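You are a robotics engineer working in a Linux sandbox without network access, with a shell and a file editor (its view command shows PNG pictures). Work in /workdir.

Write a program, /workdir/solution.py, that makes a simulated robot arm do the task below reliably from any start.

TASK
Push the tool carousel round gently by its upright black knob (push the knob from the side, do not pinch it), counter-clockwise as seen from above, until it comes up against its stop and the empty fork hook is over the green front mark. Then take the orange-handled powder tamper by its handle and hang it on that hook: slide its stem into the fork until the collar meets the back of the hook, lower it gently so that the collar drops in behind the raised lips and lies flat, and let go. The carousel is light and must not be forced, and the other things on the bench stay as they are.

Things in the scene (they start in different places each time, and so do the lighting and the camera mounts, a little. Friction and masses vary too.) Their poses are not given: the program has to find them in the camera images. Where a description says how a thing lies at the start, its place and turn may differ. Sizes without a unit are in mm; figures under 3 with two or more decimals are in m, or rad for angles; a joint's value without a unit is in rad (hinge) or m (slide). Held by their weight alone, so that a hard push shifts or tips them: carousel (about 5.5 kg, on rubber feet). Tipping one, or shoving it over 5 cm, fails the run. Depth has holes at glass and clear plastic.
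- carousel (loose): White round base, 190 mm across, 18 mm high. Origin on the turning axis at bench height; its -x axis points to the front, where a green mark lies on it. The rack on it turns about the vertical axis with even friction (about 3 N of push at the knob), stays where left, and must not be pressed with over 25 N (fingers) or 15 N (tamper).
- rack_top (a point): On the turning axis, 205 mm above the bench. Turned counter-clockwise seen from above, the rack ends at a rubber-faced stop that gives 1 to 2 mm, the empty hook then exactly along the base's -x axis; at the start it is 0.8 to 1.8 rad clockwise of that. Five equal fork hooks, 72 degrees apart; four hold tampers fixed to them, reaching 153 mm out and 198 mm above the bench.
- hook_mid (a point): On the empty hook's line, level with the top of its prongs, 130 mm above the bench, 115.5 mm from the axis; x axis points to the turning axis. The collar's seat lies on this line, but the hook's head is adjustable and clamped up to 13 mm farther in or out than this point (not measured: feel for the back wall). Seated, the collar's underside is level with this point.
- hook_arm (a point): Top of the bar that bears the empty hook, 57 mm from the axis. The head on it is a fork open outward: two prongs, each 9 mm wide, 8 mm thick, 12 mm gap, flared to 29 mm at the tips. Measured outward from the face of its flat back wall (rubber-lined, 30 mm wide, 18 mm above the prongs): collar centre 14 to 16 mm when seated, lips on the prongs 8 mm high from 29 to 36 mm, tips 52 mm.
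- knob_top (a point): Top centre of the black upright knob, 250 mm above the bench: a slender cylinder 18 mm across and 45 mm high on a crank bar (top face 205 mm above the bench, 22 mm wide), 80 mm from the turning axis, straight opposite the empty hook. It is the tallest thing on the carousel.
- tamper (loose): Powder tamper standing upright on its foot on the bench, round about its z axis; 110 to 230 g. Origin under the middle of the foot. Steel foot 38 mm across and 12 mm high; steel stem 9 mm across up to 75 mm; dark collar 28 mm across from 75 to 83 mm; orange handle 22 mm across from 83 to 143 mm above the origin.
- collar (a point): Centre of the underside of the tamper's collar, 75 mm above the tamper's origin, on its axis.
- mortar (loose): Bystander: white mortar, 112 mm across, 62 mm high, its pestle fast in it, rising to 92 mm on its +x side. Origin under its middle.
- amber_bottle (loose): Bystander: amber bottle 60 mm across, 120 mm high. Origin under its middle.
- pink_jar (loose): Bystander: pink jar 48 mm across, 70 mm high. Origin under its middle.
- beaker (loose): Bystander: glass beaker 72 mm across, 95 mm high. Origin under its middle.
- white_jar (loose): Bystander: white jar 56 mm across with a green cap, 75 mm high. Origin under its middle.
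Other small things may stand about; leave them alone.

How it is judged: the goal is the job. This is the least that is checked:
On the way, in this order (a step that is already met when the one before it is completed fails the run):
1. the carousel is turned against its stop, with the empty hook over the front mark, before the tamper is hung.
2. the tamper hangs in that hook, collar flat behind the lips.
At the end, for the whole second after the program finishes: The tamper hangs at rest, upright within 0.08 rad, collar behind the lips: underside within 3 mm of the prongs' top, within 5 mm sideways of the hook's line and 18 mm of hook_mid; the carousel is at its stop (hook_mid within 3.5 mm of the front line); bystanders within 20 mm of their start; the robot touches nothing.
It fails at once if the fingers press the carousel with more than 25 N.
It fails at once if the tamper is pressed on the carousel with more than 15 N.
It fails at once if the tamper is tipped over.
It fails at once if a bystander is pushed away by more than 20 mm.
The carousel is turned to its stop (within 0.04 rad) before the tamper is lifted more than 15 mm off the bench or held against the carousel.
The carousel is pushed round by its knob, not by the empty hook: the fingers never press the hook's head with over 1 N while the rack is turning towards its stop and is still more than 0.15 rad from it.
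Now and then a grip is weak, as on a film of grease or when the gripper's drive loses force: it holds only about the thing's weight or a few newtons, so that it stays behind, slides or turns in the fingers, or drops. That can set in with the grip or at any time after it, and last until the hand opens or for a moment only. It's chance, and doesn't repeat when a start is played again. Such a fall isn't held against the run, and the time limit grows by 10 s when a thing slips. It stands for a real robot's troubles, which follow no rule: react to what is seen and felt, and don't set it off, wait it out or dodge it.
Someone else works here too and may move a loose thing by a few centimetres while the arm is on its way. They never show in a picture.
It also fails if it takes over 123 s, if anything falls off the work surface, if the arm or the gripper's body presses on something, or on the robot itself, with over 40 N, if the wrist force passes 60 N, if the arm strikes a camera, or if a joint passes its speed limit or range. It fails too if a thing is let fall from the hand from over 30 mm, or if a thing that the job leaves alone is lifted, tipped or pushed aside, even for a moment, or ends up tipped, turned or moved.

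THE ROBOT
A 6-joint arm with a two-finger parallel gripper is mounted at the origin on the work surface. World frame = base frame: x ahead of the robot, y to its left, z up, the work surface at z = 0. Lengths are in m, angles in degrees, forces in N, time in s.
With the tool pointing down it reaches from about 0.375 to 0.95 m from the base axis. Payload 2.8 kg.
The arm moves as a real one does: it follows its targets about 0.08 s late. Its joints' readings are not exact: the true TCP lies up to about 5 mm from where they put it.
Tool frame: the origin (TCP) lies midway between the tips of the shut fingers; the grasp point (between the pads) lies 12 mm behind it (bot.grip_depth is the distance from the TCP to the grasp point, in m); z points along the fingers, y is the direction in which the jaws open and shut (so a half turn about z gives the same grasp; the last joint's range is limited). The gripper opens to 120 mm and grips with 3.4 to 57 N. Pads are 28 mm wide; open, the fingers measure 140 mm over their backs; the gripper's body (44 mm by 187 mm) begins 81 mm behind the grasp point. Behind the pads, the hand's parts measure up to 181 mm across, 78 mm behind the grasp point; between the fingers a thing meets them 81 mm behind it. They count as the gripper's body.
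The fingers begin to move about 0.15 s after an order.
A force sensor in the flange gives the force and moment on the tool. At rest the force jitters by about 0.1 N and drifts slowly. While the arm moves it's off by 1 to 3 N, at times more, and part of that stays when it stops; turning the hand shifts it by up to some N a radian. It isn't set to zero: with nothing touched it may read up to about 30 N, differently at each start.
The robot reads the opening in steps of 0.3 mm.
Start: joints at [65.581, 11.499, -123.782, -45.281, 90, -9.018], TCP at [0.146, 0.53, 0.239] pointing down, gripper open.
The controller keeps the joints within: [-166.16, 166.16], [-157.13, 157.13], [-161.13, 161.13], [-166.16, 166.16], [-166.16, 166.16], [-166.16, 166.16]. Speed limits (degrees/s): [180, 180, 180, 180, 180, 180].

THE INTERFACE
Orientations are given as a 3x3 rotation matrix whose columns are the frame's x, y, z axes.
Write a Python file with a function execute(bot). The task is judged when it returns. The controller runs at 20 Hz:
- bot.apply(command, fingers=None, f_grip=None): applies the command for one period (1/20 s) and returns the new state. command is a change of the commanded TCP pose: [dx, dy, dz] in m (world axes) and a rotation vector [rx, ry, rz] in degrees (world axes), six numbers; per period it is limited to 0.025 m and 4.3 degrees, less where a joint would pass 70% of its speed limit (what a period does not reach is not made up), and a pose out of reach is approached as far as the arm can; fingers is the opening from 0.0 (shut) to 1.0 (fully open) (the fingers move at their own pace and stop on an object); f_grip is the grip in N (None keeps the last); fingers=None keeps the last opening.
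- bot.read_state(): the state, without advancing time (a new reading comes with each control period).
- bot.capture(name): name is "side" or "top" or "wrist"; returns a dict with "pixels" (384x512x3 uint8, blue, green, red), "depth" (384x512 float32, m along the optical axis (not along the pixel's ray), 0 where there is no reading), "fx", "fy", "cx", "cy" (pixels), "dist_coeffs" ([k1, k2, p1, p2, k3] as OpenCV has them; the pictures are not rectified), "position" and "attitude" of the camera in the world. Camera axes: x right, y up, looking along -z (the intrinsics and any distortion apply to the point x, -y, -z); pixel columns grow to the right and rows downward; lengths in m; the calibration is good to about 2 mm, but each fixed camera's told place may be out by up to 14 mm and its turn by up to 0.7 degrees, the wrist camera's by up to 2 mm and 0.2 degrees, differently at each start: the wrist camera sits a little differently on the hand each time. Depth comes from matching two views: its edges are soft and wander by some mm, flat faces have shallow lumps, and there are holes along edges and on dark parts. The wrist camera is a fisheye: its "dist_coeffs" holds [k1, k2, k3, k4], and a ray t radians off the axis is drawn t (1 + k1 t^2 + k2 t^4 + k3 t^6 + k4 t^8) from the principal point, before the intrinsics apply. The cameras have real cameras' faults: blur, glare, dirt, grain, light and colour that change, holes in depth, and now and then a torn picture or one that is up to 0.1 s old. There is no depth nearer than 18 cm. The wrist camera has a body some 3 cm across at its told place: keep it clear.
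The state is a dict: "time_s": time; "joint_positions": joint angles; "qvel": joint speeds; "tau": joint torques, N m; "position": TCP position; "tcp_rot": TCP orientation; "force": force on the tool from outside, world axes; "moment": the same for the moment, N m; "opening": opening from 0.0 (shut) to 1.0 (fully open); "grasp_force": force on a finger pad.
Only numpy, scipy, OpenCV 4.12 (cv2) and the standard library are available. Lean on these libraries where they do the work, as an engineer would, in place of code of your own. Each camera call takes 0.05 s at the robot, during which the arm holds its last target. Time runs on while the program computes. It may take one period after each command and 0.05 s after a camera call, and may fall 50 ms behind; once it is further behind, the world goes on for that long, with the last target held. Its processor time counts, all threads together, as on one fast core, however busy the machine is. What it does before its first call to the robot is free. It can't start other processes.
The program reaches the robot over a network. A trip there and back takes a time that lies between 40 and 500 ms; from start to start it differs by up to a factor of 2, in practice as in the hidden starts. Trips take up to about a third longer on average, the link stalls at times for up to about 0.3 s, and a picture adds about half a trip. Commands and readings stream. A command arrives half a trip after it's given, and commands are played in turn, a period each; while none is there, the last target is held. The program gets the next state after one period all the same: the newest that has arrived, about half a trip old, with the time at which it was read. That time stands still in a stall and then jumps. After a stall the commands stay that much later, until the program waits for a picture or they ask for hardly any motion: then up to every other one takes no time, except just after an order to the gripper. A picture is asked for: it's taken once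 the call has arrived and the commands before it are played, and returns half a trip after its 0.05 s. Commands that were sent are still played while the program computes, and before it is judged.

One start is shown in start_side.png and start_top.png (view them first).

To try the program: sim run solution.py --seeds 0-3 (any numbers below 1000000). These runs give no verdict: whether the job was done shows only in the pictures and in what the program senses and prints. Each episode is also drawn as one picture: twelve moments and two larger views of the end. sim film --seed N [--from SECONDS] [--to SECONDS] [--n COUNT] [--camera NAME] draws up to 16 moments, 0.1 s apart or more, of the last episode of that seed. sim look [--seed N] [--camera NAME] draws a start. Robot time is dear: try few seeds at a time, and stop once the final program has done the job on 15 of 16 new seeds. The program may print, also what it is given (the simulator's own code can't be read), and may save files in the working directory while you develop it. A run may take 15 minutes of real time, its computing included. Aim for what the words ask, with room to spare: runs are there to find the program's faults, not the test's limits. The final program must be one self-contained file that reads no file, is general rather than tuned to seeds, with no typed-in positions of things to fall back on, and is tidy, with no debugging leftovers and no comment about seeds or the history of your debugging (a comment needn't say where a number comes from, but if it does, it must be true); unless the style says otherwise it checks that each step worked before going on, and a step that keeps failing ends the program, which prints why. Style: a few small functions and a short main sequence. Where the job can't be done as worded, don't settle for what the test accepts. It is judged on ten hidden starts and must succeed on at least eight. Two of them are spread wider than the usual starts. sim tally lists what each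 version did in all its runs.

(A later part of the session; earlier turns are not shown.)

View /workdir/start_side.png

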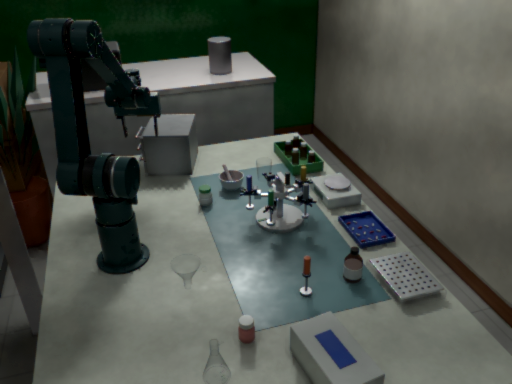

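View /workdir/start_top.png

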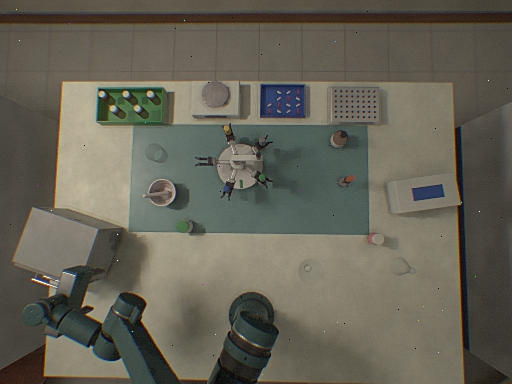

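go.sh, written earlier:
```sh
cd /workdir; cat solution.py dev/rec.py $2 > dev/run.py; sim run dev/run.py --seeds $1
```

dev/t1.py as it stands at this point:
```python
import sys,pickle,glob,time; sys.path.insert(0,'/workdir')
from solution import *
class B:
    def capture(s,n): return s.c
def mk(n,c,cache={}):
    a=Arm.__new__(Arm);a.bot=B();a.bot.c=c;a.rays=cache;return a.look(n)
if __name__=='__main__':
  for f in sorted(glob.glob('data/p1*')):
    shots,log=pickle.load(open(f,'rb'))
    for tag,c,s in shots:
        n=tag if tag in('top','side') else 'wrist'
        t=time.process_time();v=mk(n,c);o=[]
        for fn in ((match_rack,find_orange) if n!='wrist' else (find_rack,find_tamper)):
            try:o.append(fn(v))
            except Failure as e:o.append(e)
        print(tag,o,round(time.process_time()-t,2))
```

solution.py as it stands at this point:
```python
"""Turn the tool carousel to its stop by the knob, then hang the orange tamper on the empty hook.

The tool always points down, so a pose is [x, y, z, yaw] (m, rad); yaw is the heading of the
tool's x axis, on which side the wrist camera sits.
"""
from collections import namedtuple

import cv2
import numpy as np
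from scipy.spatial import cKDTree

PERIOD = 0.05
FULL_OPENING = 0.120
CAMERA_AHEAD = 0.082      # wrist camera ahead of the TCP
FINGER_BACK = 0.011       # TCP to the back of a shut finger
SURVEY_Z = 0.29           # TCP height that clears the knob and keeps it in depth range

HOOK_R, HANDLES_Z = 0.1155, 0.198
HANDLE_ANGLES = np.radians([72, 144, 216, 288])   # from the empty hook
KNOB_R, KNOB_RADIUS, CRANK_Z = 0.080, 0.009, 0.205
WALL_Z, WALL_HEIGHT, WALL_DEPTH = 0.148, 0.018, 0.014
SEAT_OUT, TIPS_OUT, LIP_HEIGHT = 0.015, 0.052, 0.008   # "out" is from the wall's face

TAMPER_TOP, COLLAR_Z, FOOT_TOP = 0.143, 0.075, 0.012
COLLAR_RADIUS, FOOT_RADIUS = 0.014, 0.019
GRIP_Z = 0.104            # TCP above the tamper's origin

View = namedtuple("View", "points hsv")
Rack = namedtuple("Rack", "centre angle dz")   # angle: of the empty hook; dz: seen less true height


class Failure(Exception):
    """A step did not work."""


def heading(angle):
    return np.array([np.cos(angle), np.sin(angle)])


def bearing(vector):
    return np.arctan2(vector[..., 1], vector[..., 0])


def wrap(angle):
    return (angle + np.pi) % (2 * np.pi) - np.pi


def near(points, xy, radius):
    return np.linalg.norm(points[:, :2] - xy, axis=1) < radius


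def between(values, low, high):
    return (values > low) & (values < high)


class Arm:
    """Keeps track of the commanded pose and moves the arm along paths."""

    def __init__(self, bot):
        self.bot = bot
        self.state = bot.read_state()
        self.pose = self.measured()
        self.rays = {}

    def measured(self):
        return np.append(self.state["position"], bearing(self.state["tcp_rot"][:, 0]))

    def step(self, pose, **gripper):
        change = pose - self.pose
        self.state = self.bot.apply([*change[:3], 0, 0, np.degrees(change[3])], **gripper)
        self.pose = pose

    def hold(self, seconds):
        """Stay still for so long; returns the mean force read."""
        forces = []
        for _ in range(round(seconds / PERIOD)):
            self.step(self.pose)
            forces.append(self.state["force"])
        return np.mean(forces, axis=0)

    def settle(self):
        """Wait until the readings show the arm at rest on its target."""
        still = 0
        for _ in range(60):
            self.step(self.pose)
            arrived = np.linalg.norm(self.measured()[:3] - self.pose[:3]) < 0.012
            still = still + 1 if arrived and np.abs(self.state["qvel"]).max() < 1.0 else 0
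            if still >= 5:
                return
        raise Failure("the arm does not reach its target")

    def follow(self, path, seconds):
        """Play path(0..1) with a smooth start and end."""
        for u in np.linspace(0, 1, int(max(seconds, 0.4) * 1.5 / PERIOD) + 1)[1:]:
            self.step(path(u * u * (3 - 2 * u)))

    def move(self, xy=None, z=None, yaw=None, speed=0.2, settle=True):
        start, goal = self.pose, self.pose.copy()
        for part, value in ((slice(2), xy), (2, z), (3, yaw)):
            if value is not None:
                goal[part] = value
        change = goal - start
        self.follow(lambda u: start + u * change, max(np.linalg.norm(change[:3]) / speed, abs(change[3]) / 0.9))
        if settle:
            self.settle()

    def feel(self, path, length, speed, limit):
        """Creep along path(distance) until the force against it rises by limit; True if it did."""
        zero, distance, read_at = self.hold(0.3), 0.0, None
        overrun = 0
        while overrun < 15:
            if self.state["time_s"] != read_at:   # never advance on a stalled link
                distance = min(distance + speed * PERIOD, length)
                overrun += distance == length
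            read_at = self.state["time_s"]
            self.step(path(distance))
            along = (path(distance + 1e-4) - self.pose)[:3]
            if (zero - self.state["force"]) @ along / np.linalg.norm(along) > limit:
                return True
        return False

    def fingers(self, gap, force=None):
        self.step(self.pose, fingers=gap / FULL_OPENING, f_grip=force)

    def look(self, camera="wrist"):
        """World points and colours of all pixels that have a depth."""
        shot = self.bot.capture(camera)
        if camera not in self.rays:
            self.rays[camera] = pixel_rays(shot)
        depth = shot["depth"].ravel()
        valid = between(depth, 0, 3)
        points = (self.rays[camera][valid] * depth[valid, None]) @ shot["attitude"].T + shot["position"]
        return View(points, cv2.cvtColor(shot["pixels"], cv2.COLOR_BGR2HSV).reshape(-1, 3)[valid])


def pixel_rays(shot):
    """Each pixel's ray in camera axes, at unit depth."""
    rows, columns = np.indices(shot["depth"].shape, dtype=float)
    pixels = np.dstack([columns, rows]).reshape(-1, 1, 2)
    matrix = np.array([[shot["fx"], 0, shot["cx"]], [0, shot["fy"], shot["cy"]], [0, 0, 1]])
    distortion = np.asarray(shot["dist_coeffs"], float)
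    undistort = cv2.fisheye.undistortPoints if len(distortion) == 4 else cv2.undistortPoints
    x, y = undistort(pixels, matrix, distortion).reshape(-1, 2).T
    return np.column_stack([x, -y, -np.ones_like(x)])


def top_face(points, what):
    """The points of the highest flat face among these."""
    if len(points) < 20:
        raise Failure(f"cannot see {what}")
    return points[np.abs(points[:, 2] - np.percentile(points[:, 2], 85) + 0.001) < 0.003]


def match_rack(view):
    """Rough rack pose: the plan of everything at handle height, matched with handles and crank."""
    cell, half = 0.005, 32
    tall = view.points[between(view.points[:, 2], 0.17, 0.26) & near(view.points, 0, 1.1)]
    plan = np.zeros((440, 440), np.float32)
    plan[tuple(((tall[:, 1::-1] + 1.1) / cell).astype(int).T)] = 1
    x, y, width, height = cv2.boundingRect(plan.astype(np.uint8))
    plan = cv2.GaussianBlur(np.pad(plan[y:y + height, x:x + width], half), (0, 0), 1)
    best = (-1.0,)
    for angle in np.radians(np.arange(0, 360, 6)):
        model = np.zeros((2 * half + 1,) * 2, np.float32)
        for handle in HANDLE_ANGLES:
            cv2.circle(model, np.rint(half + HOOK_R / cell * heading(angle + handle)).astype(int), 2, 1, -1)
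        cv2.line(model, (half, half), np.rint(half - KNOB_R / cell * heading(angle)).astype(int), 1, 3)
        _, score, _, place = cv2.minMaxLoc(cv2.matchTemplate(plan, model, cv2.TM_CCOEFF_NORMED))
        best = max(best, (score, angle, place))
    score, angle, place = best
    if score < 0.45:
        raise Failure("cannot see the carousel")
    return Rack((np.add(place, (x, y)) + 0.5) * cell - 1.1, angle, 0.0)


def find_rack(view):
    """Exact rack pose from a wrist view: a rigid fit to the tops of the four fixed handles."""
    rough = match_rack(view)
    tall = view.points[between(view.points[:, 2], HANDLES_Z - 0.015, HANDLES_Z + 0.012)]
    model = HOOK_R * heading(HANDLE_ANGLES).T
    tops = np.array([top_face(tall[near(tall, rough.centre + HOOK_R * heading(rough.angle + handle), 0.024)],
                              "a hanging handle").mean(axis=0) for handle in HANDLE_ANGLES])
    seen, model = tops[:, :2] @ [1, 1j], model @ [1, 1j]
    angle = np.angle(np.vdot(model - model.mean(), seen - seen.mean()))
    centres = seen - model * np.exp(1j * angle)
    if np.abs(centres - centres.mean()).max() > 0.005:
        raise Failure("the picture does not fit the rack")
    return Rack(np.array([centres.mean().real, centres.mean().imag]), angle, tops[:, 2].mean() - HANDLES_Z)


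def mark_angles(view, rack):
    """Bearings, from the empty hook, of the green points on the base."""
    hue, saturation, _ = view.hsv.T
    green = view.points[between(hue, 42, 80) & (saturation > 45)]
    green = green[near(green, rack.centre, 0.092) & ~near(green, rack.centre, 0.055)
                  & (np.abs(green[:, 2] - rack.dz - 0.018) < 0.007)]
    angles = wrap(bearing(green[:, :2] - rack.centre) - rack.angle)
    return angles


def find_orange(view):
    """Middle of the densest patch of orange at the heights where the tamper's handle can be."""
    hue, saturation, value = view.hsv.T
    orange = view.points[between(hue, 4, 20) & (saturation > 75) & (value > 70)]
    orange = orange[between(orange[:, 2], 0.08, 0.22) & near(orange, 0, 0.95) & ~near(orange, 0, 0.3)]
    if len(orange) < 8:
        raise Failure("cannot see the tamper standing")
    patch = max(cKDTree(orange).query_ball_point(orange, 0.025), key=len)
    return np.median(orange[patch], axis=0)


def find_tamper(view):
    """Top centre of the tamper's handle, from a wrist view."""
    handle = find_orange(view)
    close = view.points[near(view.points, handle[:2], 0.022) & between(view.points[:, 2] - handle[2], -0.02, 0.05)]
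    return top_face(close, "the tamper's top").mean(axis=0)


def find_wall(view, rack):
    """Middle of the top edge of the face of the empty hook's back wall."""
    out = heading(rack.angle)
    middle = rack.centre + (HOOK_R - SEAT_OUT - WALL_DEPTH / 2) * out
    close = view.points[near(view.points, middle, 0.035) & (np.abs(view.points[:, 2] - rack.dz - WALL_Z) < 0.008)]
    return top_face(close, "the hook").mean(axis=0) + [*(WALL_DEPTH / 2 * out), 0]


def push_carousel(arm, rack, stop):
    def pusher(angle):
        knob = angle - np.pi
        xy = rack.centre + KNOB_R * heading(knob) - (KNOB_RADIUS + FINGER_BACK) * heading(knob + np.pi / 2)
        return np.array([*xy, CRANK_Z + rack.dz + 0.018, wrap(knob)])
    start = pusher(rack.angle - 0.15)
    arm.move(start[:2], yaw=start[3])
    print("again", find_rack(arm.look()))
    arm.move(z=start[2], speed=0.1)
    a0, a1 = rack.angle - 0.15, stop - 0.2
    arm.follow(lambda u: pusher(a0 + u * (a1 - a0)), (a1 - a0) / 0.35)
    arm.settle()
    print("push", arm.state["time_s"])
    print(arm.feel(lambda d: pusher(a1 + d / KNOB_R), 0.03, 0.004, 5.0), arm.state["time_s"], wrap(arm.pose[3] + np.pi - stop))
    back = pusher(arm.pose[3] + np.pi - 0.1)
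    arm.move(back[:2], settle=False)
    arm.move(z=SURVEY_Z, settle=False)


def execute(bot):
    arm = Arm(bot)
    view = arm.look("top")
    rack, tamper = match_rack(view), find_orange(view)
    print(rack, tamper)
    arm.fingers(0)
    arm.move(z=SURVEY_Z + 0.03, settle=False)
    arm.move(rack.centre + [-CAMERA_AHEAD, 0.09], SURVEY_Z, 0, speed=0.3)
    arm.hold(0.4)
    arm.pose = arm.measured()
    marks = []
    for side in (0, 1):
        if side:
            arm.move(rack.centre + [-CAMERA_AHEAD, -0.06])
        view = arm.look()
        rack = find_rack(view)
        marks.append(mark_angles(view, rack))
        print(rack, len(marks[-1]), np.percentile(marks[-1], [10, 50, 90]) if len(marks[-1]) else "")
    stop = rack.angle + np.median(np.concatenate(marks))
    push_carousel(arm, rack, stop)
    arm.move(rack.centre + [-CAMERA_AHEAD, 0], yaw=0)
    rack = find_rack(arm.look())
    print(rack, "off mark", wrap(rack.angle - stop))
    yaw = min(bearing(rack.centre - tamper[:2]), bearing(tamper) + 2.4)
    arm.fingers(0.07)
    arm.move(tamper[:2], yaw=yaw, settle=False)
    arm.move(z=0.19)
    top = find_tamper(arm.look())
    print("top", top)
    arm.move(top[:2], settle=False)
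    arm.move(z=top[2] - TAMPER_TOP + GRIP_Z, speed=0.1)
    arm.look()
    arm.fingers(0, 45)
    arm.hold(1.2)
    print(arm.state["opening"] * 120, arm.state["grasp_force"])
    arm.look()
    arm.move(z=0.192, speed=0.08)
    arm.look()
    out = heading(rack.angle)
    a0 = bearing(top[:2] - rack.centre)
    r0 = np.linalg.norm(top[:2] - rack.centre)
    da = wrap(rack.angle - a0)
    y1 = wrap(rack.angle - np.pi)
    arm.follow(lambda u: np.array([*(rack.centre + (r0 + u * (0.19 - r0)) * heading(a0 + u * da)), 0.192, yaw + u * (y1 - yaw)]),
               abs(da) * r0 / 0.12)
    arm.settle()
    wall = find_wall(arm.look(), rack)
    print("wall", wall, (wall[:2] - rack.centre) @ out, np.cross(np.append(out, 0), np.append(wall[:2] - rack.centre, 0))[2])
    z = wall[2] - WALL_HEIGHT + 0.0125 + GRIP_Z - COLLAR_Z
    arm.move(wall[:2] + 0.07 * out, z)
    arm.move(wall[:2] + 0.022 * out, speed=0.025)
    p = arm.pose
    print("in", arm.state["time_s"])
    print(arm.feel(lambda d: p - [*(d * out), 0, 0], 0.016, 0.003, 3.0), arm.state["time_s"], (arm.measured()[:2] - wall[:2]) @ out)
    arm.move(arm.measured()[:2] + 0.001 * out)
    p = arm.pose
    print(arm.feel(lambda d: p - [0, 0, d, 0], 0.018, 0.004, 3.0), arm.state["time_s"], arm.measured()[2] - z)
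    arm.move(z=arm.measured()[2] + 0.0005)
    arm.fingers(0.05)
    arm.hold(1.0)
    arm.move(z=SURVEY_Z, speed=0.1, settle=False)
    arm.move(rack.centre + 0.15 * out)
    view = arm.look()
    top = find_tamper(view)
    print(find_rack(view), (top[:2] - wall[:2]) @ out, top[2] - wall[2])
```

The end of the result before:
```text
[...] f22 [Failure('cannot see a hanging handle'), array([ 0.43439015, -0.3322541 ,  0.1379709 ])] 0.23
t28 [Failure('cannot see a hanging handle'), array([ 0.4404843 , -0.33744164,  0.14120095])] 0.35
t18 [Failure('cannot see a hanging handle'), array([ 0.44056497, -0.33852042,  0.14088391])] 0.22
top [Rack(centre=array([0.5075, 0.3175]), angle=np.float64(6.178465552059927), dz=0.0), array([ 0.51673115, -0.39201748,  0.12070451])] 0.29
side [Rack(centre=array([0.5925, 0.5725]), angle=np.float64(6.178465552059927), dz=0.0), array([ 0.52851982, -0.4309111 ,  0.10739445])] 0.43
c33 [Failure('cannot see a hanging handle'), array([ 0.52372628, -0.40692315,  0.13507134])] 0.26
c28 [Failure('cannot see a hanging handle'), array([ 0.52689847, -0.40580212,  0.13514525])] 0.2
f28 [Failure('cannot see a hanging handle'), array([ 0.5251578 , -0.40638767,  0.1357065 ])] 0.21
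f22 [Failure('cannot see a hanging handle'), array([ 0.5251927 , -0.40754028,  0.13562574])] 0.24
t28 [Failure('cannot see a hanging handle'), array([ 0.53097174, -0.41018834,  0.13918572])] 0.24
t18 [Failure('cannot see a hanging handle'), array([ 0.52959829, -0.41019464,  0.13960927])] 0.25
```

```bash
cd /workdir; python3 - <<'E'
s=open('solution.py').read()
a=s.index('def match_rack');b=s.index('def find_rack')
s=s[:a]+'''def match_rack(view, around=0.0, radius=1.1):
    """Rough rack pose: the plan of everything at handle height, matched with handles and crank."""
    cell, half = 0.006, 27
    tall = view.points[between(view.points[:, 2], 0.17, 0.26) & near(view.points, around, radius), :2]
    if len(tall) < 50:
        raise Failure("cannot see the carousel")
    corner = tall.min(axis=0)
    x, y = np.rint((tall - corner) / cell).astype(int).T
    plan = np.zeros((y.max() + 1, x.max() + 1), np.float32)
    plan[y, x] = 1
    plan = np.pad(plan, half)
    best = (0.0,)
    for angle in np.radians(np.arange(0, 360, 6)):
        model = np.zeros((2 * half + 1,) * 2, np.float32)
        for handle in HANDLE_ANGLES:
            cv2.circle(model, np.rint(half + HOOK_R / cell * heading(angle + handle)).astype(int), 2, 1, -1)
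        cv2.line(model, (half, half), np.rint(half - KNOB_R / cell * heading(angle)).astype(int), 1, 2)
        contrast = cv2.GaussianBlur(model, (0, 0), 1) - cv2.GaussianBlur(model, (0, 0), 4)
        _, score, _, place = cv2.minMaxLoc(cv2.matchTemplate(plan, contrast, cv2.TM_CCORR))
        best = max(best, (score / np.vdot(model, contrast), angle, place))
    score, angle, place = best
    print(score)
    if score < 0.55:
        raise Failure("cannot see the carousel")
    return Rack(corner + cell * np.array(place), angle, 0.0)


'''+s[b:]
s=s.replace('''def find_rack(view):''','def find_rack(view, around):').replace("rough = match_rack(view)","rough = match_rack(view, around, 0.25)")
s=s.replace("find_rack(arm.look())","find_rack(arm.look(), rack.centre)").replace("find_rack(view)","find_rack(view, rack.centre)")
open('solution.py','w').write(s)
E
sed -i 's/(find_rack,find_tamper)/(lambda v:find_rack(v,[.63,.03]),find_tamper)/' dev/t1.py; python3 dev/t1.py | sed 's/np.float64//g' | cut -c1-150 | paste - -
```

```text
0.8876447	top [Rack(centre=array([0.59397324, 0.03162936]), angle=(1.8849555921538759), dz=0.0), array([ 0.51504366, -0.18211706,  0.13356524])] 0.29
0.60379446	side [Rack(centre=array([0.58374028, 0.03481402]), angle=(1.8849555921538759), dz=0.0), array([ 0.50132119, -0.18441906,  0.11104053])] 0.29
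1.0767213	c33 [Rack(centre=array([0.58632516, 0.03171899]), angle=(1.9036433270892654), dz=(-0.0018128646507702961)), array([ 0.50565976, -0.17653566,  0.139953
1.0611917	c28 [Rack(centre=array([0.58628332, 0.03149035]), angle=(1.904323606665631), dz=(-0.0018732928973822227)), array([ 0.50813795, -0.17854965,  0.1389856
1.0197002	f28 [Rack(centre=array([0.58554948, 0.03049044]), angle=(1.9071818578380868), dz=(-0.0018200924337356816)), array([ 0.50538473, -0.17886718,  0.139150
0.472684	f22 [Failure('cannot see the carousel'), array([ 0.50646524, -0.17992077,  0.13919911])] 0.18
1.0663372	t28 [Rack(centre=array([0.58825453, 0.02829963]), angle=(1.9025677708287938), dz=(0.00033015160273430766)), array([ 0.50925922, -0.18141859,  0.141432
0.20988521	t18 [Failure('cannot see the carousel'), array([ 0.50985623, -0.18195796,  0.14118998])] 0.16
0.87228537	top [Rack(centre=array([0.6379508 , 0.09803081]), angle=(1.7802358370342162), dz=0.0), array([ 0.44718357, -0.33489572,  0.13450478])] 0.29
0.64967346	side [Rack(centre=array([0.64461069, 0.10632865]), angle=(1.7802358370342162), dz=0.0), array([ 0.45269353, -0.33783733,  0.12132718])] 0.24
1.0306575	c33 [Rack(centre=array([0.62883018, 0.09642929]), angle=(1.726789601024841), dz=(-0.0018569938678087983)), array([ 0.43554336, -0.33229265,  0.1388308
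1.0321106	c28 [Rack(centre=array([0.62872628, 0.09607827]), angle=(1.7293785365398313), dz=(-0.0021936106736484273)), array([ 0.43770198, -0.33277558,  0.138147
0.9832533	f28 [Rack(centre=array([0.62755822, 0.09549212]), angle=(1.7266713255529298), dz=(-0.0019513224260765405)), array([ 0.43606102, -0.33316803,  0.138264
0.3871359	f22 [Failure('cannot see the carousel'), array([ 0.43439015, -0.3322541 ,  0.1379709 ])] 0.23
0.8789192	t28 [Rack(centre=array([0.63251858, 0.09019608]), angle=(1.726946009070307), dz=(0.0008119646809652825)), array([ 0.4404843 , -0.33744164,  0.14120095
t18 [Failure('cannot see the carousel'), array([ 0.44056497, -0.33852042,  0.14088391])] 0.06	0.893006
top [Rack(centre=array([0.66697368, 0.02762149]), angle=(1.8849555921538759), dz=0.0), array([ 0.51673115, -0.39201748,  0.12070451])] 0.26	0.5874914
side [Rack(centre=array([ 0.67489245, -0.00432014]), angle=(1.8849555921538759), dz=0.0), array([ 0.52851982, -0.4309111 ,  0.10739445])] 0.35	1.0963175
c33 [Rack(centre=array([0.674982  , 0.01345463]), angle=(1.8714991500015938), dz=(-0.003370744633880568)), array([ 0.52372628, -0.40692315,  0.1350713	1.1158794
c28 [Rack(centre=array([0.67527191, 0.01327976]), angle=(1.8663719684031594), dz=(-0.003282083854353579)), array([ 0.52689847, -0.40580212,  0.1351452	1.080889
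f28 [Rack(centre=array([0.67438217, 0.01262968]), angle=(1.8699743663072899), dz=(-0.0034251545926039795)), array([ 0.5251578 , -0.40638767,  0.135706	0.41277295
f22 [Failure('cannot see the carousel'), array([ 0.5251927 , -0.40754028,  0.13562574])] 0.22	0.9114491
t28 [Rack(centre=array([0.67838535, 0.00880905]), angle=(1.870264060511054), dz=(0.0002450065347809338)), array([ 0.53097174, -0.41018834,  0.13918572	t18 [Failure('cannot see the carousel'), array([ 0.52959829, -0.41019464,  0.13960927])] 0.06
```

```bash
cd /workdir; sed -i '/^    print(score)$/d' solution.py; bash dev/go.sh 0-1 | sed 's/np.float64//g'
```

```text
seed 0: ran (64.25 s, 0.38 s of it while the program computed)
  peaks (forces smoothed over 0.04 s; joint_speed as a share of its limit): {'wrist_N': 19.52, 'joint_speed': 0.38}
  printed:
    Rack(centre=array([0.594 , 0.0316]), angle=(1.8849555921538759), dz=0.0) [ 0.515  -0.1821  0.1336]
    Rack(centre=array([0.5846, 0.0322]), angle=(1.9049916057440675), dz=(-0.00329712350812697)) 25 [0.9367 0.9783 1.0285]
    Rack(centre=array([0.5865, 0.0307]), angle=(1.9020059967967995), dz=(-0.0013928430614630338)) 3 [0.9313 0.9394 0.9482]
    again Rack(centre=array([0.5878, 0.0315]), angle=(1.906027222893343), dz=(-0.0012365669753136022))
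    push 16.6833
    True 23.3917 0.10749999999999948
    Rack(centre=array([0.5852, 0.0311]), angle=(2.894936749673686), dz=(-0.0019421888937505571)) off mark 0.02223354620394602
    top [ 0.5103 -0.1817  0.1414]
    21.153897401732177 44.942899220623076
    wall [0.4986 0.052  0.1467] 0.08909997019472243 0.0008046643904462136
    in 48.325
    True 52.675 0.011905137258188314
    True 57.3667 -0.0127868159469757
    Rack(centre=array([0.584, 0.031]), angle=(2.8950910753393444), dz=(-0.002408391490651224)) 0.012880264658268782 0.05002090175284593
    data/r_385176.pkl
seed 1: ran (68.31 s, 0.32 s of it while the program computed)
  peaks (forces smoothed over 0.04 s; joint_speed as a share of its limit): {'wrist_N': 17.26, 'joint_speed': 0.29}
  printed:
    Rack(centre=array([0.667 , 0.0276]), angle=(1.8849555921538759), dz=0.0) [ 0.5167 -0.392   0.1207]
    Rack(centre=array([0.6739, 0.0142]), angle=(1.872176862982807), dz=(-0.004676114517331353)) 22 [1.4313 1.4777 1.5146]
    Rack(centre=array([0.6752, 0.0122]), angle=(1.8706507613318422), dz=(-0.0029932101538207856)) 29 [1.4037 1.4534 1.506 ]
    again Rack(centre=array([0.6781, 0.0119]), angle=(1.8746808884415462), dz=(-0.0026872661154360156))
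    push 19.5667
    True 25.2583 0.0699999999999994
    Rack(centre=array([0.6743, 0.0126]), angle=(-2.926204644410893), dz=(-0.0032181034454367985)) off mark 0.018638327146081934
    top [ 0.5281 -0.4112  0.1397]
    21.153897401732177 44.958961363881826
    wall [ 0.5753 -0.0104  0.1457] 0.10164373163061428 0.0012923983862826761
    in 52.4083
    True 56.4917 0.012730254632151697
    True 61.425 -0.01245090701418311
    Rack(centre=array([0.6738, 0.0117]), angle=(-2.925968695768609), dz=(-0.0031585401996096496)) 0.01324806336332086 0.04974374404769155
    data/r_356887.pkl
seed 0 drawn, picture: /workdir/pics/film_6_0.png
seed 1 drawn, picture: /workdir/pics/film_6_1.png
2 run
```

View /workdir/pics/film_6_0.png

```bash
cd /workdir; cat > dev/tr.py <<'E'
import sys,pickle,numpy as np
np.set_printoptions(suppress=True,linewidth=200,precision=1)
shots,log=pickle.load(open(sys.argv[1],'rb'))
t0,t1,k=float(sys.argv[2]),float(sys.argv[3]),int(sys.argv[4])
L=[l for l in log if t0<=l[2]['time_s']<=t1]
c0,_,s0=L[0]
for c,kw,s in L[::k]:
    R=s['tcp_rot']*[1,-1,-1]
    print(f"{s['time_s']:.2f}",'cmd',(c-c0)[:3]@R*1e3,'pos',(s['position']-s0['position'])@R*1e3,'F',(s['force']-s0['force'])@R,round(s['opening']*120,1),round(s['grasp_force'],1))
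E
python3 dev/tr.py data/r_385176.pkl 11.5 25 4; echo;  python3 dev/tr.py data/r_385176.pkl 45.5 59.5 3
```

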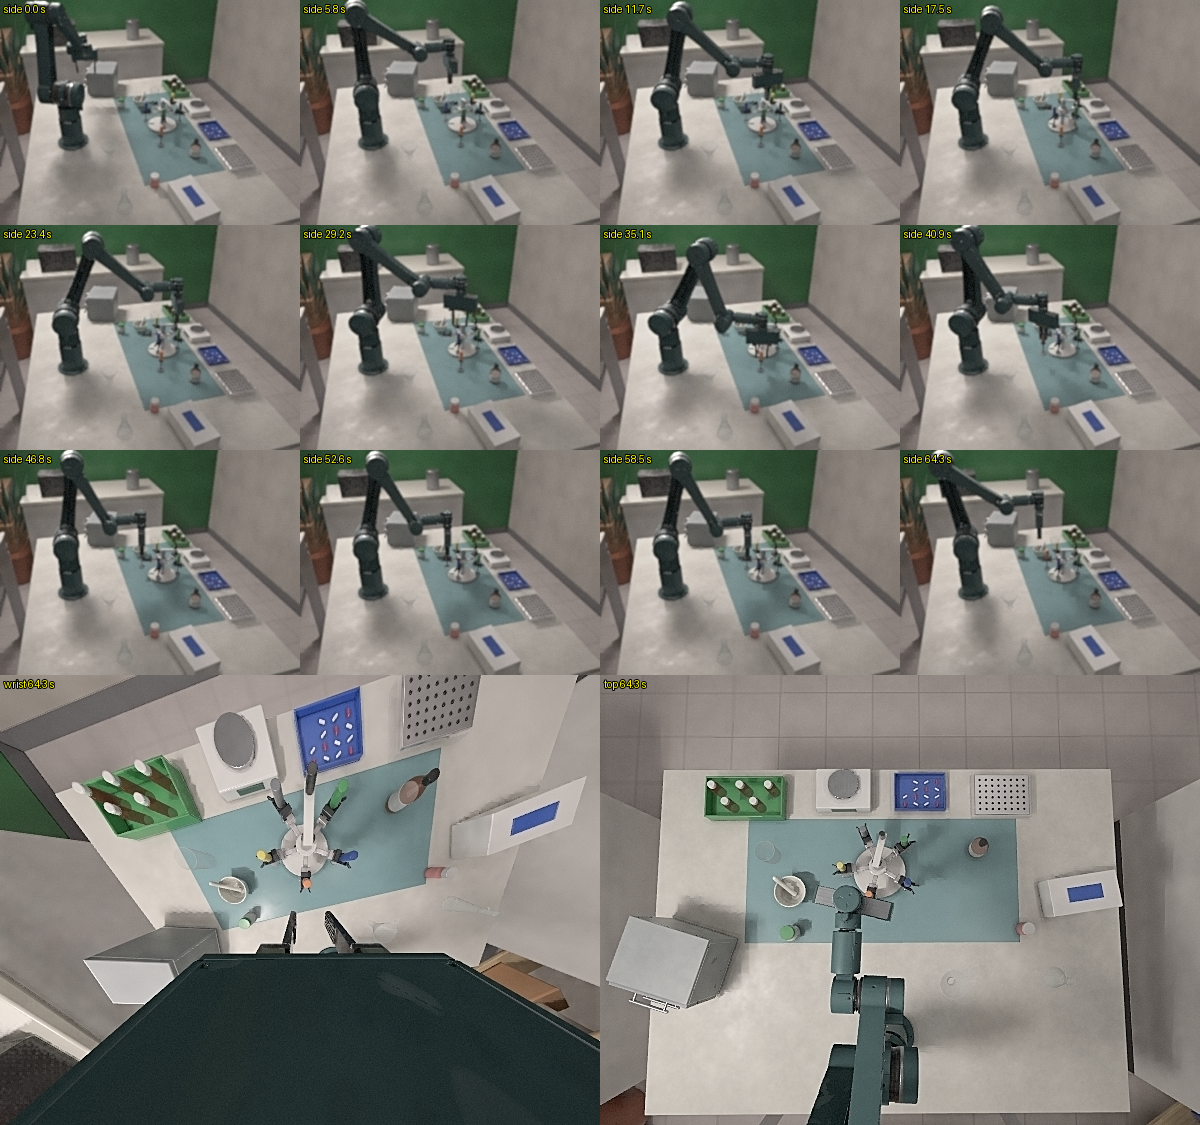

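```text
11.54 cmd [0. 0. 0.] pos [0. 0. 0.] F [0. 0. 0.] 0.3 0.0
11.71 cmd [ 0.   0.  -6.6] pos [ -0.   -0.1 -16.1] F [-0.1 -0.   0.7] 0.3 0.0
11.93 cmd [ 0.   0.  -6.6] pos [ -0.1  -0.2 -30.3] F [-0.   0.1  0.5] 0.3 0.0
12.14 cmd [-0.  -0.  -6.6] pos [  0.1   0.2 -32.1] F [-0.2  0.1  0.4] 0.3 0.0
12.32 cmd [ 0.   0.  -6.6] pos [  0.1   0.1 -32.2] F [-0.6 -0.2  0.3] 0.3 0.0
12.54 cmd [ 0.2  0.9 -6.6] pos [  0.    0.  -32.3] F [-0.4 -0.2  0.1] 0.3 0.0
12.71 cmd [ 0.6  2.7 -6.6] pos [  0.    0.1 -32.3] F [-0.6  0.1  0.3] 0.3 0.0
12.93 cmd [ 1.3  5.5 -6.6] pos [ -0.   -0.2 -33.6] F [-0.3 -0.2  0.2] 0.3 0.0
13.13 cmd [ 2.1  9.  -6.6] pos [  1.3   2.5 -33.1] F [-0.4 -0.2  0.7] 0.3 0.0
13.34 cmd [ 3.3 13.1 -6.6] pos [  3.3   6.1 -32.4] F [-0.6 -0.4  0.2] 0.3 0.0
13.53 cmd [ 4.7 17.7 -6.6] pos [  5.1   9.4 -32.4] F [-1.2  0.3 -0.2] 0.3 0.0
13.73 cmd [ 6.7 22.6 -6.6] pos [  5.6  14.  -32.4] F [-0.4  0.8  0.3] 0.3 0.0
13.94 cmd [ 9.  27.7 -6.5] pos [  7.9  18.4 -32.4] F [-0.6 -2.9  1.5] 0.3 1.5
14.12 cmd [11.6 32.8 -6.5] pos [ 10.4  22.6 -32.4] F [-0.1 -2.1  1.5] 0.3 1.7
14.33 cmd [14.8 37.7 -6.5] pos [ 13.7  27.4 -32.4] F [ 0.4 -1.8  1.6] 0.3 1.7
14.52 cmd [18.1 42.3 -6.5] pos [ 16.9  31.6 -32.4] F [ 0.2 -1.4  1.6] 0.3 1.7
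14.74 cmd [22.3 46.3 -6.5] pos [ 21.3  36.4 -32.4] F [ 0.9 -1.3  0.9] 0.3 1.7
14.91 cmd [25.8 50.1 -6.5] pos [ 24.8  39.6 -32.4] F [ 1.  -1.2  0.8] 0.3 1.7
15.13 cmd [30.3 52.8 -6.5] pos [ 29.5  43.6 -32.4] F [ 0.7 -0.8  1.1] 0.3 1.7
15.34 cmd [34.5 55.  -6.4] pos [ 33.7  46.6 -32.3] F [ 3.  -0.6 -0.6] 0.3 1.8
15.54 cmd [38.2 56.5 -6.5] pos [ 37.3  49.7 -32.3] F [ 4.1 -0.5 -0.6] 0.3 1.8
15.74 cmd [41.5 57.3 -6.5] pos [ 40.6  52.1 -32.3] F [ 4.9  0.6 -0.4] 0.3 1.9
15.91 cmd [43.9 57.7 -6.6] pos [ 43.   53.6 -32.3] F [ 3.9  0.9 -1. ] 0.3 1.8
16.13 cmd [46.1 56.9 -6.6] pos [ 45.5  55.  -32.3] F [ 4.3  0.6 -0.7] 0.3 1.7
16.34 cmd [47.2 56.1 -6.6] pos [ 47.   55.6 -32.3] F [ 4.6  0.4 -0.6] 0.3 1.8
16.53 cmd [47.5 55.8 -6.6] pos [ 47.4  55.8 -32.3] F [ 4.3  0.5 -0.4] 0.3 1.7
16.73 cmd [47.5 55.8 -6.6] pos [ 47.4  55.8 -32.3] F [ 4.3  0.8 -0.3] 0.3 1.8
16.93 cmd [47.5 55.8 -6.6] pos [ 47.4  55.8 -32.3] F [ 4.5  0.7 -0.5] 0.3 1.8
17.14 cmd [47.6 56.4 -6.6] pos [ 47.4  55.8 -32.3] F [ 4.4  0.9 -0.5] 0.3 1.8
17.33 cmd [47.9 57.1 -6.6] pos [ 47.5  55.7 -32.3] F [ 4.4  0.7 -0.7] 0.3 1.7
17.52 cmd [48.6 57.5 -6.6] pos [ 48.2  56.4 -32.3] F [ 4.   1.1 -0.8] 0.3 1.5
17.71 cmd [49.3 57.8 -6.6] pos [ 48.9  56.6 -32.3] F [ 3.7  0.3 -0.6] 0.3 1.7
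17.93 cmd [50.2 58.1 -6.6] pos [ 49.7  56.8 -32.3] F [ 4.  1. -0.] 0.3 1.8
18.12 cmd [50.9 58.4 -6.6] pos [ 50.5  57.1 -32.3] F [ 4.2  1.1 -0. ] 0.3 1.8
18.33 cmd [51.7 58.7 -6.6] pos [ 51.3  57.4 -32.3] F [ 4.7  0.5 -0.2] 0.3 1.8
18.54 cmd [52.5 58.7 -6.6] pos [ 52.1  57.7 -32.3] F [4.5 0.8 0.3] 0.3 1.8
18.74 cmd [53.1 59.1 -6.6] pos [ 52.7  57.9 -32.3] F [4.3 0.6 0.1] 0.3 1.8
18.94 cmd [53.9 59.4 -6.6] pos [ 53.5  58.2 -32.3] F [ 5.   0.7 -0.1] 0.3 1.8
19.09 cmd [54.6 59.8 -6.6] pos [ 54.1  58.4 -32.3] F [ 5.   0.5 -0.5] 0.3 1.8
19.33 cmd [55.5 59.9 -6.6] pos [ 55.   58.7 -32.3] F [ 4.4  0.8 -0.9] 0.3 1.8
19.52 cmd [56.2 60.2 -6.6] pos [ 55.8  58.9 -32.3] F [ 4.9  1.1 -0.1] 0.3 1.8
19.73 cmd [57.  60.4 -6.6] pos [ 56.6  59.1 -32.3] F [ 4.9  1.3 -0. ] 0.3 1.8
19.93 cmd [57.8 60.6 -6.6] pos [ 57.4  59.4 -32.3] F [ 5.2  1.1 -0.1] 0.3 1.8
20.14 cmd [58.7 60.8 -6.6] pos [ 58.3  59.6 -32.3] F [ 5.1  1.  -0.2] 0.3 1.8
20.33 cmd [59.4 61.  -6.6] pos [ 59.   59.8 -32.3] F [ 5.4  1.3 -0.3] 0.3 1.8
20.48 cmd [60.1 61.4 -6.6] pos [ 59.6  60.  -32.3] F [ 5.7  1.1 -0.6] 0.3 1.8
20.73 cmd [61.  61.4 -6.6] pos [ 60.6  60.1 -32.3] F [ 5.2  1.6 -0.5] 0.3 1.8
20.94 cmd [61.9 61.6 -6.6] pos [ 61.4  60.4 -32.3] F [ 5.2  1.  -0.4] 0.3 1.8
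21.14 cmd [62.6 61.6 -6.6] pos [ 62.3  60.5 -32.3] F [ 5.1  1.4 -0.1] 0.3 1.8
21.32 cmd [63.3 61.9 -6.6] pos [ 63.   60.7 -32.3] F [ 4.9  1.8 -0.7] 0.3 1.8
21.52 cmd [64.  62.1 -6.6] pos [ 63.6  60.8 -32.3] F [ 5.1  2.  -0.4] 0.3 1.8
21.74 cmd [64.9 62.2 -6.6] pos [ 64.5  61.  -32.3] F [ 5.5  1.5 -0.6] 0.3 1.8
21.94 cmd [65.7 62.4 -6.6] pos [ 65.3  61.1 -32.3] F [ 5.6  1.8 -0.2] 0.3 1.8
22.12 cmd [66.4 62.6 -6.6] pos [ 66.   61.3 -32.3] F [ 5.9  1.4 -0.4] 0.3 1.8
22.15 cmd [66.6 62.9 -6.6] pos [ 66.1  61.3 -32.3] F [ 5.4  1.7 -0.7] 0.3 1.8
22.52 cmd [67.6 62.7 -6.5] pos [ 67.2  61.  -32.2] F [4.9 1.  0.1] 0.3 2.3
22.73 cmd [68.2 63.  -6.4] pos [ 67.7  60.6 -32.2] F [ 4.2 -0.7  0.2] 0.3 2.8
22.91 cmd [68.9 63.2 -6.3] pos [ 68.4  60.1 -32.1] F [ 3.  -1.3  1.3] 0.3 3.5
23.13 cmd [69.8 63.3 -6.1] pos [ 69.2  59.5 -31.9] F [ 2.1 -3.4  2.4] 0.3 4.3
23.34 cmd [70.6 63.4 -6. ] pos [ 70.   58.9 -31.8] F [ 0.8 -4.6  2.9] 0.3 5.0
23.53 cmd [70.9 61.7 -5.9] pos [ 70.7  58.3 -31.7] F [-0.7 -5.5  3.7] 0.3 5.6
23.74 cmd [70.3 57.4 -5.8] pos [ 71.3  57.7 -31.6] F [-1.  -6.8  3.9] 0.3 6.0
23.93 cmd [69.7 54.3 -5.9] pos [ 71.6  57.4 -31.6] F [-0.5 -6.7  3.5] 0.3 6.0
24.06 cmd [69.8 53.8  4.8] pos [ 71.8  57.1 -31.7] F [-0.7 -6.1  3.3] 0.3 5.7
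24.30 cmd [69.9 53.5 36.5] pos [ 71.9  56.7 -32. ] F [ 1.1 -1.5  5.2] 0.3 3.4
24.50 cmd [69.9 53.3 60.9] pos [ 71.8  56.7 -32. ] F [ 1.9 -1.6  4.1] 0.3 3.3
24.71 cmd [61.2 54.1 63.5] pos [ 65.   56.9 -18.8] F [ 2.2  0.5 -5.8] 0.3 2.3
24.93 cmd [34.4 57.3 62. ] pos [68.4 58.7 20.9] F [3.  5.6 0.1] 0.3 0.0

45.52 cmd [0. 0. 0.] pos [0. 0. 0.] F [0. 0. 0.] 21.2 44.9
45.67 cmd [ 2.3  0.  -0. ] pos [1.6 0.1 1. ] F [-0.7  0.2 -0.1] 21.2 44.9
45.78 cmd [ 5.  0. -0.] pos [3.4 0.3 2. ] F [-0.3  0.2  0.3] 21.2 44.9
45.97 cmd [ 8.1  0.  -0. ] pos [5.1 0.3 1.9] F [-0.4  0.  -0. ] 21.2 44.9
46.11 cmd [11.5  0.  -0.1] pos [7.8 0.3 1.8] F [-0.3 -0.1  0.5] 21.2 44.9
46.26 cmd [15.2  0.  -0. ] pos [9.9 0.2 0.9] F [-0.3 -0.1  0.3] 21.2 44.9
46.42 cmd [18.9  0.  -0. ] pos [13.3  0.1  0.7] F [-0.5  0.6 -0.5] 21.2 44.9
46.56 cmd [22.7  0.  -0. ] pos [16.3  0.1  0.5] F [ 0.  -0.1  0.1] 21.2 44.9
46.72 cmd [26.4  0.  -0. ] pos [20.1  0.1  0.5] F [-0.6 -0.1  0.2] 21.2 44.9
46.85 cmd [30.  0. -0.] pos [23.4  0.1  0.4] F [-0.1  0.3  0.2] 21.2 44.9
47.02 cmd [33.5  0.   0. ] pos [27.5  0.1  0.4] F [-0.7  0.2  0. ] 21.2 44.9
47.10 cmd [36.6  0.   0. ] pos [29.6  0.1  0.4] F [-0.5  0.6  0.5] 21.2 44.9
47.32 cmd [39.3  0.   0. ] pos [34.8  0.1  0.4] F [-0.5  0.3  0.4] 21.2 44.9
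47.48 cmd [41.6  0.   0. ] pos [38.2  0.1  0.4] F [-0.6 -0.2  0.2] 21.2 44.9
47.62 cmd [43.3  0.   0. ] pos [41.   0.1  0.4] F [-0.3 -0.2  0. ] 21.2 44.9
47.73 cmd [44.4  0.   0. ] pos [42.9  0.1  0.4] F [-0.5  0.   0.2] 21.2 44.9
47.92 cmd [44.8  0.   0. ] pos [45.7  0.1  0.4] F [ 0.2  0.3 -0.1] 21.2 44.9
48.07 cmd [44.8  0.   0. ] pos [47.   0.1  0.4] F [ 0.1  0.2 -0. ] 21.2 44.9
48.18 cmd [44.8  0.   0. ] pos [47.7  0.1  0.4] F [-0.1 -0.   0.1] 21.2 44.9
48.38 cmd [44.8  0.   0. ] pos [47.9  0.1  0.4] F [-0.4  0.1  0.5] 21.2 44.9
48.47 cmd [44.8  0.   0. ] pos [48.   0.1  0.5] F [-0.3  0.1  0.1] 21.2 44.9
48.63 cmd [44.9  0.   0. ] pos [47.9  0.1  0.4] F [-0.3 -0.1  0.1] 21.2 44.9
48.81 cmd [45.4  0.   0. ] pos [48.   0.1  0.5] F [-0.5 -0.   0.3] 21.2 44.9
48.96 cmd [45.8  0.   0. ] pos [47.9  0.1  0.4] F [-0.4 -0.1  0.5] 21.2 44.9
49.12 cmd [46.3  0.  -0. ] pos [48.9  0.2  0.7] F [-0.  -0.   0.5] 21.2 44.9
49.26 cmd [46.7 -0.   0. ] pos [48.7  0.2  0.3] F [-0.7 -0.1  0.4] 21.2 44.9
49.42 cmd [47.2  0.   0. ] pos [49.4 -0.   0.5] F [-0.1  0.2  0.6] 21.2 44.9
49.58 cmd [47.6  0.  -0. ] pos [50.   0.   0.5] F [-0.4  0.1  0. ] 21.2 44.9
49.73 cmd [48.1  0.   0. ] pos [50.2 -0.   0.4] F [-0.2  0.1  0.1] 21.2 44.9
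49.88 cmd [48.5  0.   0. ] pos [50.8  0.1  0.5] F [-0.2  0.1  0.2] 21.2 44.9
49.98 cmd [49.  0. -0.] pos [51.1  0.1  0.5] F [-0.1 -0.3  0.3] 21.2 44.9
50.17 cmd [49.4  0.   0. ] pos [51.5  0.1  0.4] F [-0.2  0.3 -0.1] 21.2 44.9
50.29 cmd [49.9 -0.   0. ] pos [52.   0.1  0.4] F [0.2 0.  0.3] 21.2 44.9
50.48 cmd [50.3  0.  -0. ] pos [52.6  0.1  0.5] F [-0.3  0.1 -0.1] 21.2 44.9
50.60 cmd [50.8  0.   0. ] pos [52.9  0.1  0.5] F [-0.   0.2  0.3] 21.2 44.9
50.73 cmd [51.2 -0.   0. ] pos [53.2  0.1  0.4] F [-0.4  0.1  0.3] 21.2 44.9
50.89 cmd [51.5  0.  -0. ] pos [53.8  0.1  0.5] F [-0.4  0.  -0. ] 21.2 44.9
51.05 cmd [52.  0. -0.] pos [54.3  0.1  0.5] F [-0.2  0.2  0.5] 21.2 44.9
51.19 cmd [52.4  0.   0. ] pos [54.4  0.1  0.4] F [-0.3  0.1  0.1] 21.2 44.9
51.33 cmd [52.9 -0.  -0. ] pos [55.   0.1  0.5] F [0.1 0.3 0. ] 21.2 44.9
51.51 cmd [53.3  0.  -0. ] pos [55.6  0.1  0.5] F [-0.2  0.5  0.1] 21.2 44.9
51.66 cmd [53.8  0.   0. ] pos [55.8  0.1  0.4] F [-0.1  0.3 -0.2] 21.2 44.9
51.83 cmd [54.2 -0.  -0. ] pos [56.5  0.1  0.5] F [0.  0.3 0.1] 21.2 44.9
51.98 cmd [54.7  0.  -0. ] pos [57.1  0.1  0.5] F [-0.2 -0.1  0. ] 21.2 44.9
52.09 cmd [55.1  0.   0. ] pos [57.1  0.1  0.4] F [-0.6  0.  -0.5] 21.2 44.9
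52.27 cmd [55.6 -0.   0. ] pos [57.6  0.1  0.3] F [-1.2 -0.2 -0.3] 21.2 44.9
52.42 cmd [56.  -0.   0.1] pos [57.7  0.1  0.1] F [-2.  -0.3 -0.1] 21.2 44.9
52.53 cmd [56.5  0.   0.1] pos [57.8  0.1  0. ] F [-3.2 -0.3  0.2] 21.2 44.9
52.73 cmd [56.7  0.   0.2] pos [58.1  0.1 -0.1] F [-5.1 -0.1  0.3] 21.2 44.9
52.87 cmd [56.  -0.   0.2] pos [58.3  0.1 -0.3] F [-6.   0.   0.6] 21.2 44.9
53.02 cmd [55.  -0.   0.2] pos [58.4  0.1 -0.4] F [-6.3 -0.2  0.8] 21.2 44.9
53.15 cmd [54.1 -0.   0.2] pos [58.4  0.1 -0.4] F [-6.6  0.   0.9] 21.2 44.9
53.31 cmd [53.9 -0.   0.2] pos [58.4  0.1 -0.4] F [-6.3 -0.1  0.9] 21.2 44.9
53.47 cmd [53.9 -0.   0.2] pos [58.4  0.1 -0.4] F [-6.3  0.1  1. ] 21.2 44.9
53.62 cmd [53.9 -0.   0.2] pos [58.4  0.1 -0.4] F [-6.3 -0.1  0.9] 21.2 44.9
53.73 cmd [53.9 -0.   0.2] pos [58.4  0.1 -0.4] F [-6.2  0.1  1. ] 21.2 44.9
53.92 cmd [53.9 -0.  -0.2] pos [58.4  0.1 -0.4] F [-6.3 -0.1  0.8] 21.2 44.9
54.07 cmd [53.9 -0.  -0.8] pos [58.4  0.1 -0.4] F [-6.3 -0.2  0.9] 21.2 44.9
54.22 cmd [53.9 -0.  -1.4] pos [58.4  0.1 -0.4] F [-6.3  0.2  0.8] 21.2 44.9
54.35 cmd [53.9 -0.  -2. ] pos [58.4  0.1 -0.4] F [-6.4 -0.1  1. ] 21.2 44.9
54.52 cmd [53.9 -0.  -2.6] pos [58.4  0.1 -0.4] F [-6.7 -0.2  1.4] 21.2 44.9
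54.67 cmd [53.9 -0.  -3.1] pos [58.3  0.1 -1.1] F [-6.3 -0.2  1.2] 21.2 44.9
54.82 cmd [53.9 -0.  -3.7] pos [58.4  0.1 -1.7] F [-6.7 -0.1  1.6] 21.2 44.9
54.98 cmd [53.9 -0.  -4.3] pos [58.3  0.1 -2.4] F [-6.6  0.3  1.4] 21.2 44.9
55.12 cmd [53.9 -0.  -4.9] pos [58.4  0.1 -3. ] F [-6.4 -0.1  1.3] 21.2 44.9
55.27 cmd [53.9 -0.  -5.5] pos [58.4  0.1 -3.6] F [-6.2  0.2  1.3] 21.2 44.9
55.38 cmd [53.9 -0.  -6.1] pos [58.4  0.1 -4. ] F [-6.3  0.5  1.1] 21.2 44.9
55.56 cmd [53.9 -0.  -6.7] pos [58.4  0.1 -4.8] F [-6.2  0.1  1.1] 21.2 44.9
55.68 cmd [53.9 -0.  -7.3] pos [58.4  0.1 -5.3] F [-6.3  0.1  1.3] 21.2 44.9
55.85 cmd [53.9 -0.  -7.9] pos [58.4  0.1 -5.9] F [-6.4  0.   1.8] 21.2 44.9
56.02 cmd [53.9 -0.  -8.5] pos [58.4  0.1 -6.6] F [-6.3 -0.1  1.5] 21.2 44.9
56.16 cmd [53.9 -0.  -9.1] pos [58.4  0.1 -7.2] F [-6.2  0.1  1.5] 21.2 44.9
56.32 cmd [53.9 -0.  -9.7] pos [58.4  0.1 -7.8] F [-6.3  0.1  1.3] 21.2 44.9
56.48 cmd [ 53.9  -0.  -10.3] pos [58.4  0.1 -8.5] F [-6.2 -0.2  1.6] 21.2 44.9
56.62 cmd [ 53.9  -0.  -10.9] pos [58.4  0.1 -9. ] F [-6.   0.1  1.6] 21.2 44.9
56.76 cmd [ 53.9  -0.  -11.5] pos [58.4  0.1 -9.6] F [-6.3  0.   1.7] 21.2 44.9
56.92 cmd [ 53.9  -0.  -12.1] pos [ 58.4   0.1 -10.3] F [-6.2 -0.1  1.8] 21.2 44.9
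57.03 cmd [ 53.9  -0.  -12.7] pos [ 58.4   0.1 -10.7] F [-7.1 -0.1  2. ] 21.2 44.9
57.23 cmd [ 54.   -0.  -13.3] pos [ 58.4   0.1 -11.5] F [-6.1  0.2  1.9] 21.2 44.9
57.37 cmd [ 53.9  -0.  -14. ] pos [ 58.5   0.2 -11.9] F [-8.8 -0.8  5.5] 21.2 44.9
57.50 cmd [ 53.9  -0.  -13.7] pos [ 58.8   0.2 -12. ] F [-11.5  -0.8   9.7] 21.2 44.9
57.65 cmd [ 53.9  -0.  -13.2] pos [ 59.1   0.2 -12.1] F [-14.2  -1.6  14.8] 21.2 44.9
57.83 cmd [ 53.9  -0.  -12.5] pos [ 59.2   0.2 -12.1] F [-14.7  -1.6  15.3] 21.2 44.9
57.97 cmd [ 53.9  -0.  -12.2] pos [ 59.1   0.2 -12.1] F [-14.3  -1.5  15. ] 21.2 44.9
58.12 cmd [ 53.9  -0.  -12.2] pos [ 59.1   0.2 -12.1] F [-14.6  -1.5  15.1] 21.2 44.9
58.27 cmd [ 53.9  -0.  -12.2] pos [ 59.1   0.2 -12.1] F [-14.5  -1.4  15.1] 21.2 44.9
58.42 cmd [ 53.9  -0.  -12.2] pos [ 59.1   0.2 -12.1] F [-14.3  -1.3  15.1] 21.2 44.9
58.56 cmd [ 53.9  -0.  -12.2] pos [ 59.1   0.2 -12.1] F [-14.2  -1.7  15.3] 21.2 44.9
58.72 cmd [ 53.9  -0.  -12.3] pos [ 59.9   0.2 -11.9] F [-1.3  1.7  1.3] 43.3 0.0
58.84 cmd [ 53.9  -0.  -12.3] pos [ 59.9  -0.1 -11.9] F [0.1 1.3 2.1] 49.4 0.0
59.02 cmd [ 53.9   0.  -12.2] pos [ 57.7  -0.6 -12.5] F [-0.2  0.4  2.3] 50.0 0.0
59.17 cmd [ 53.9   0.  -12.2] pos [ 57.3  -0.7 -12.2] F [0.3 0.2 1.8] 50.0 0.0
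59.33 cmd [ 53.9   0.  -12. ] pos [ 57.1  -0.8 -12.1] F [0.4 0.2 1.9] 50.0 0.0
59.43 cmd [53.9  0.  -8.3] pos [ 57.   -0.7 -12.1] F [0.2 0.2 1.7] 50.0 0.0
```

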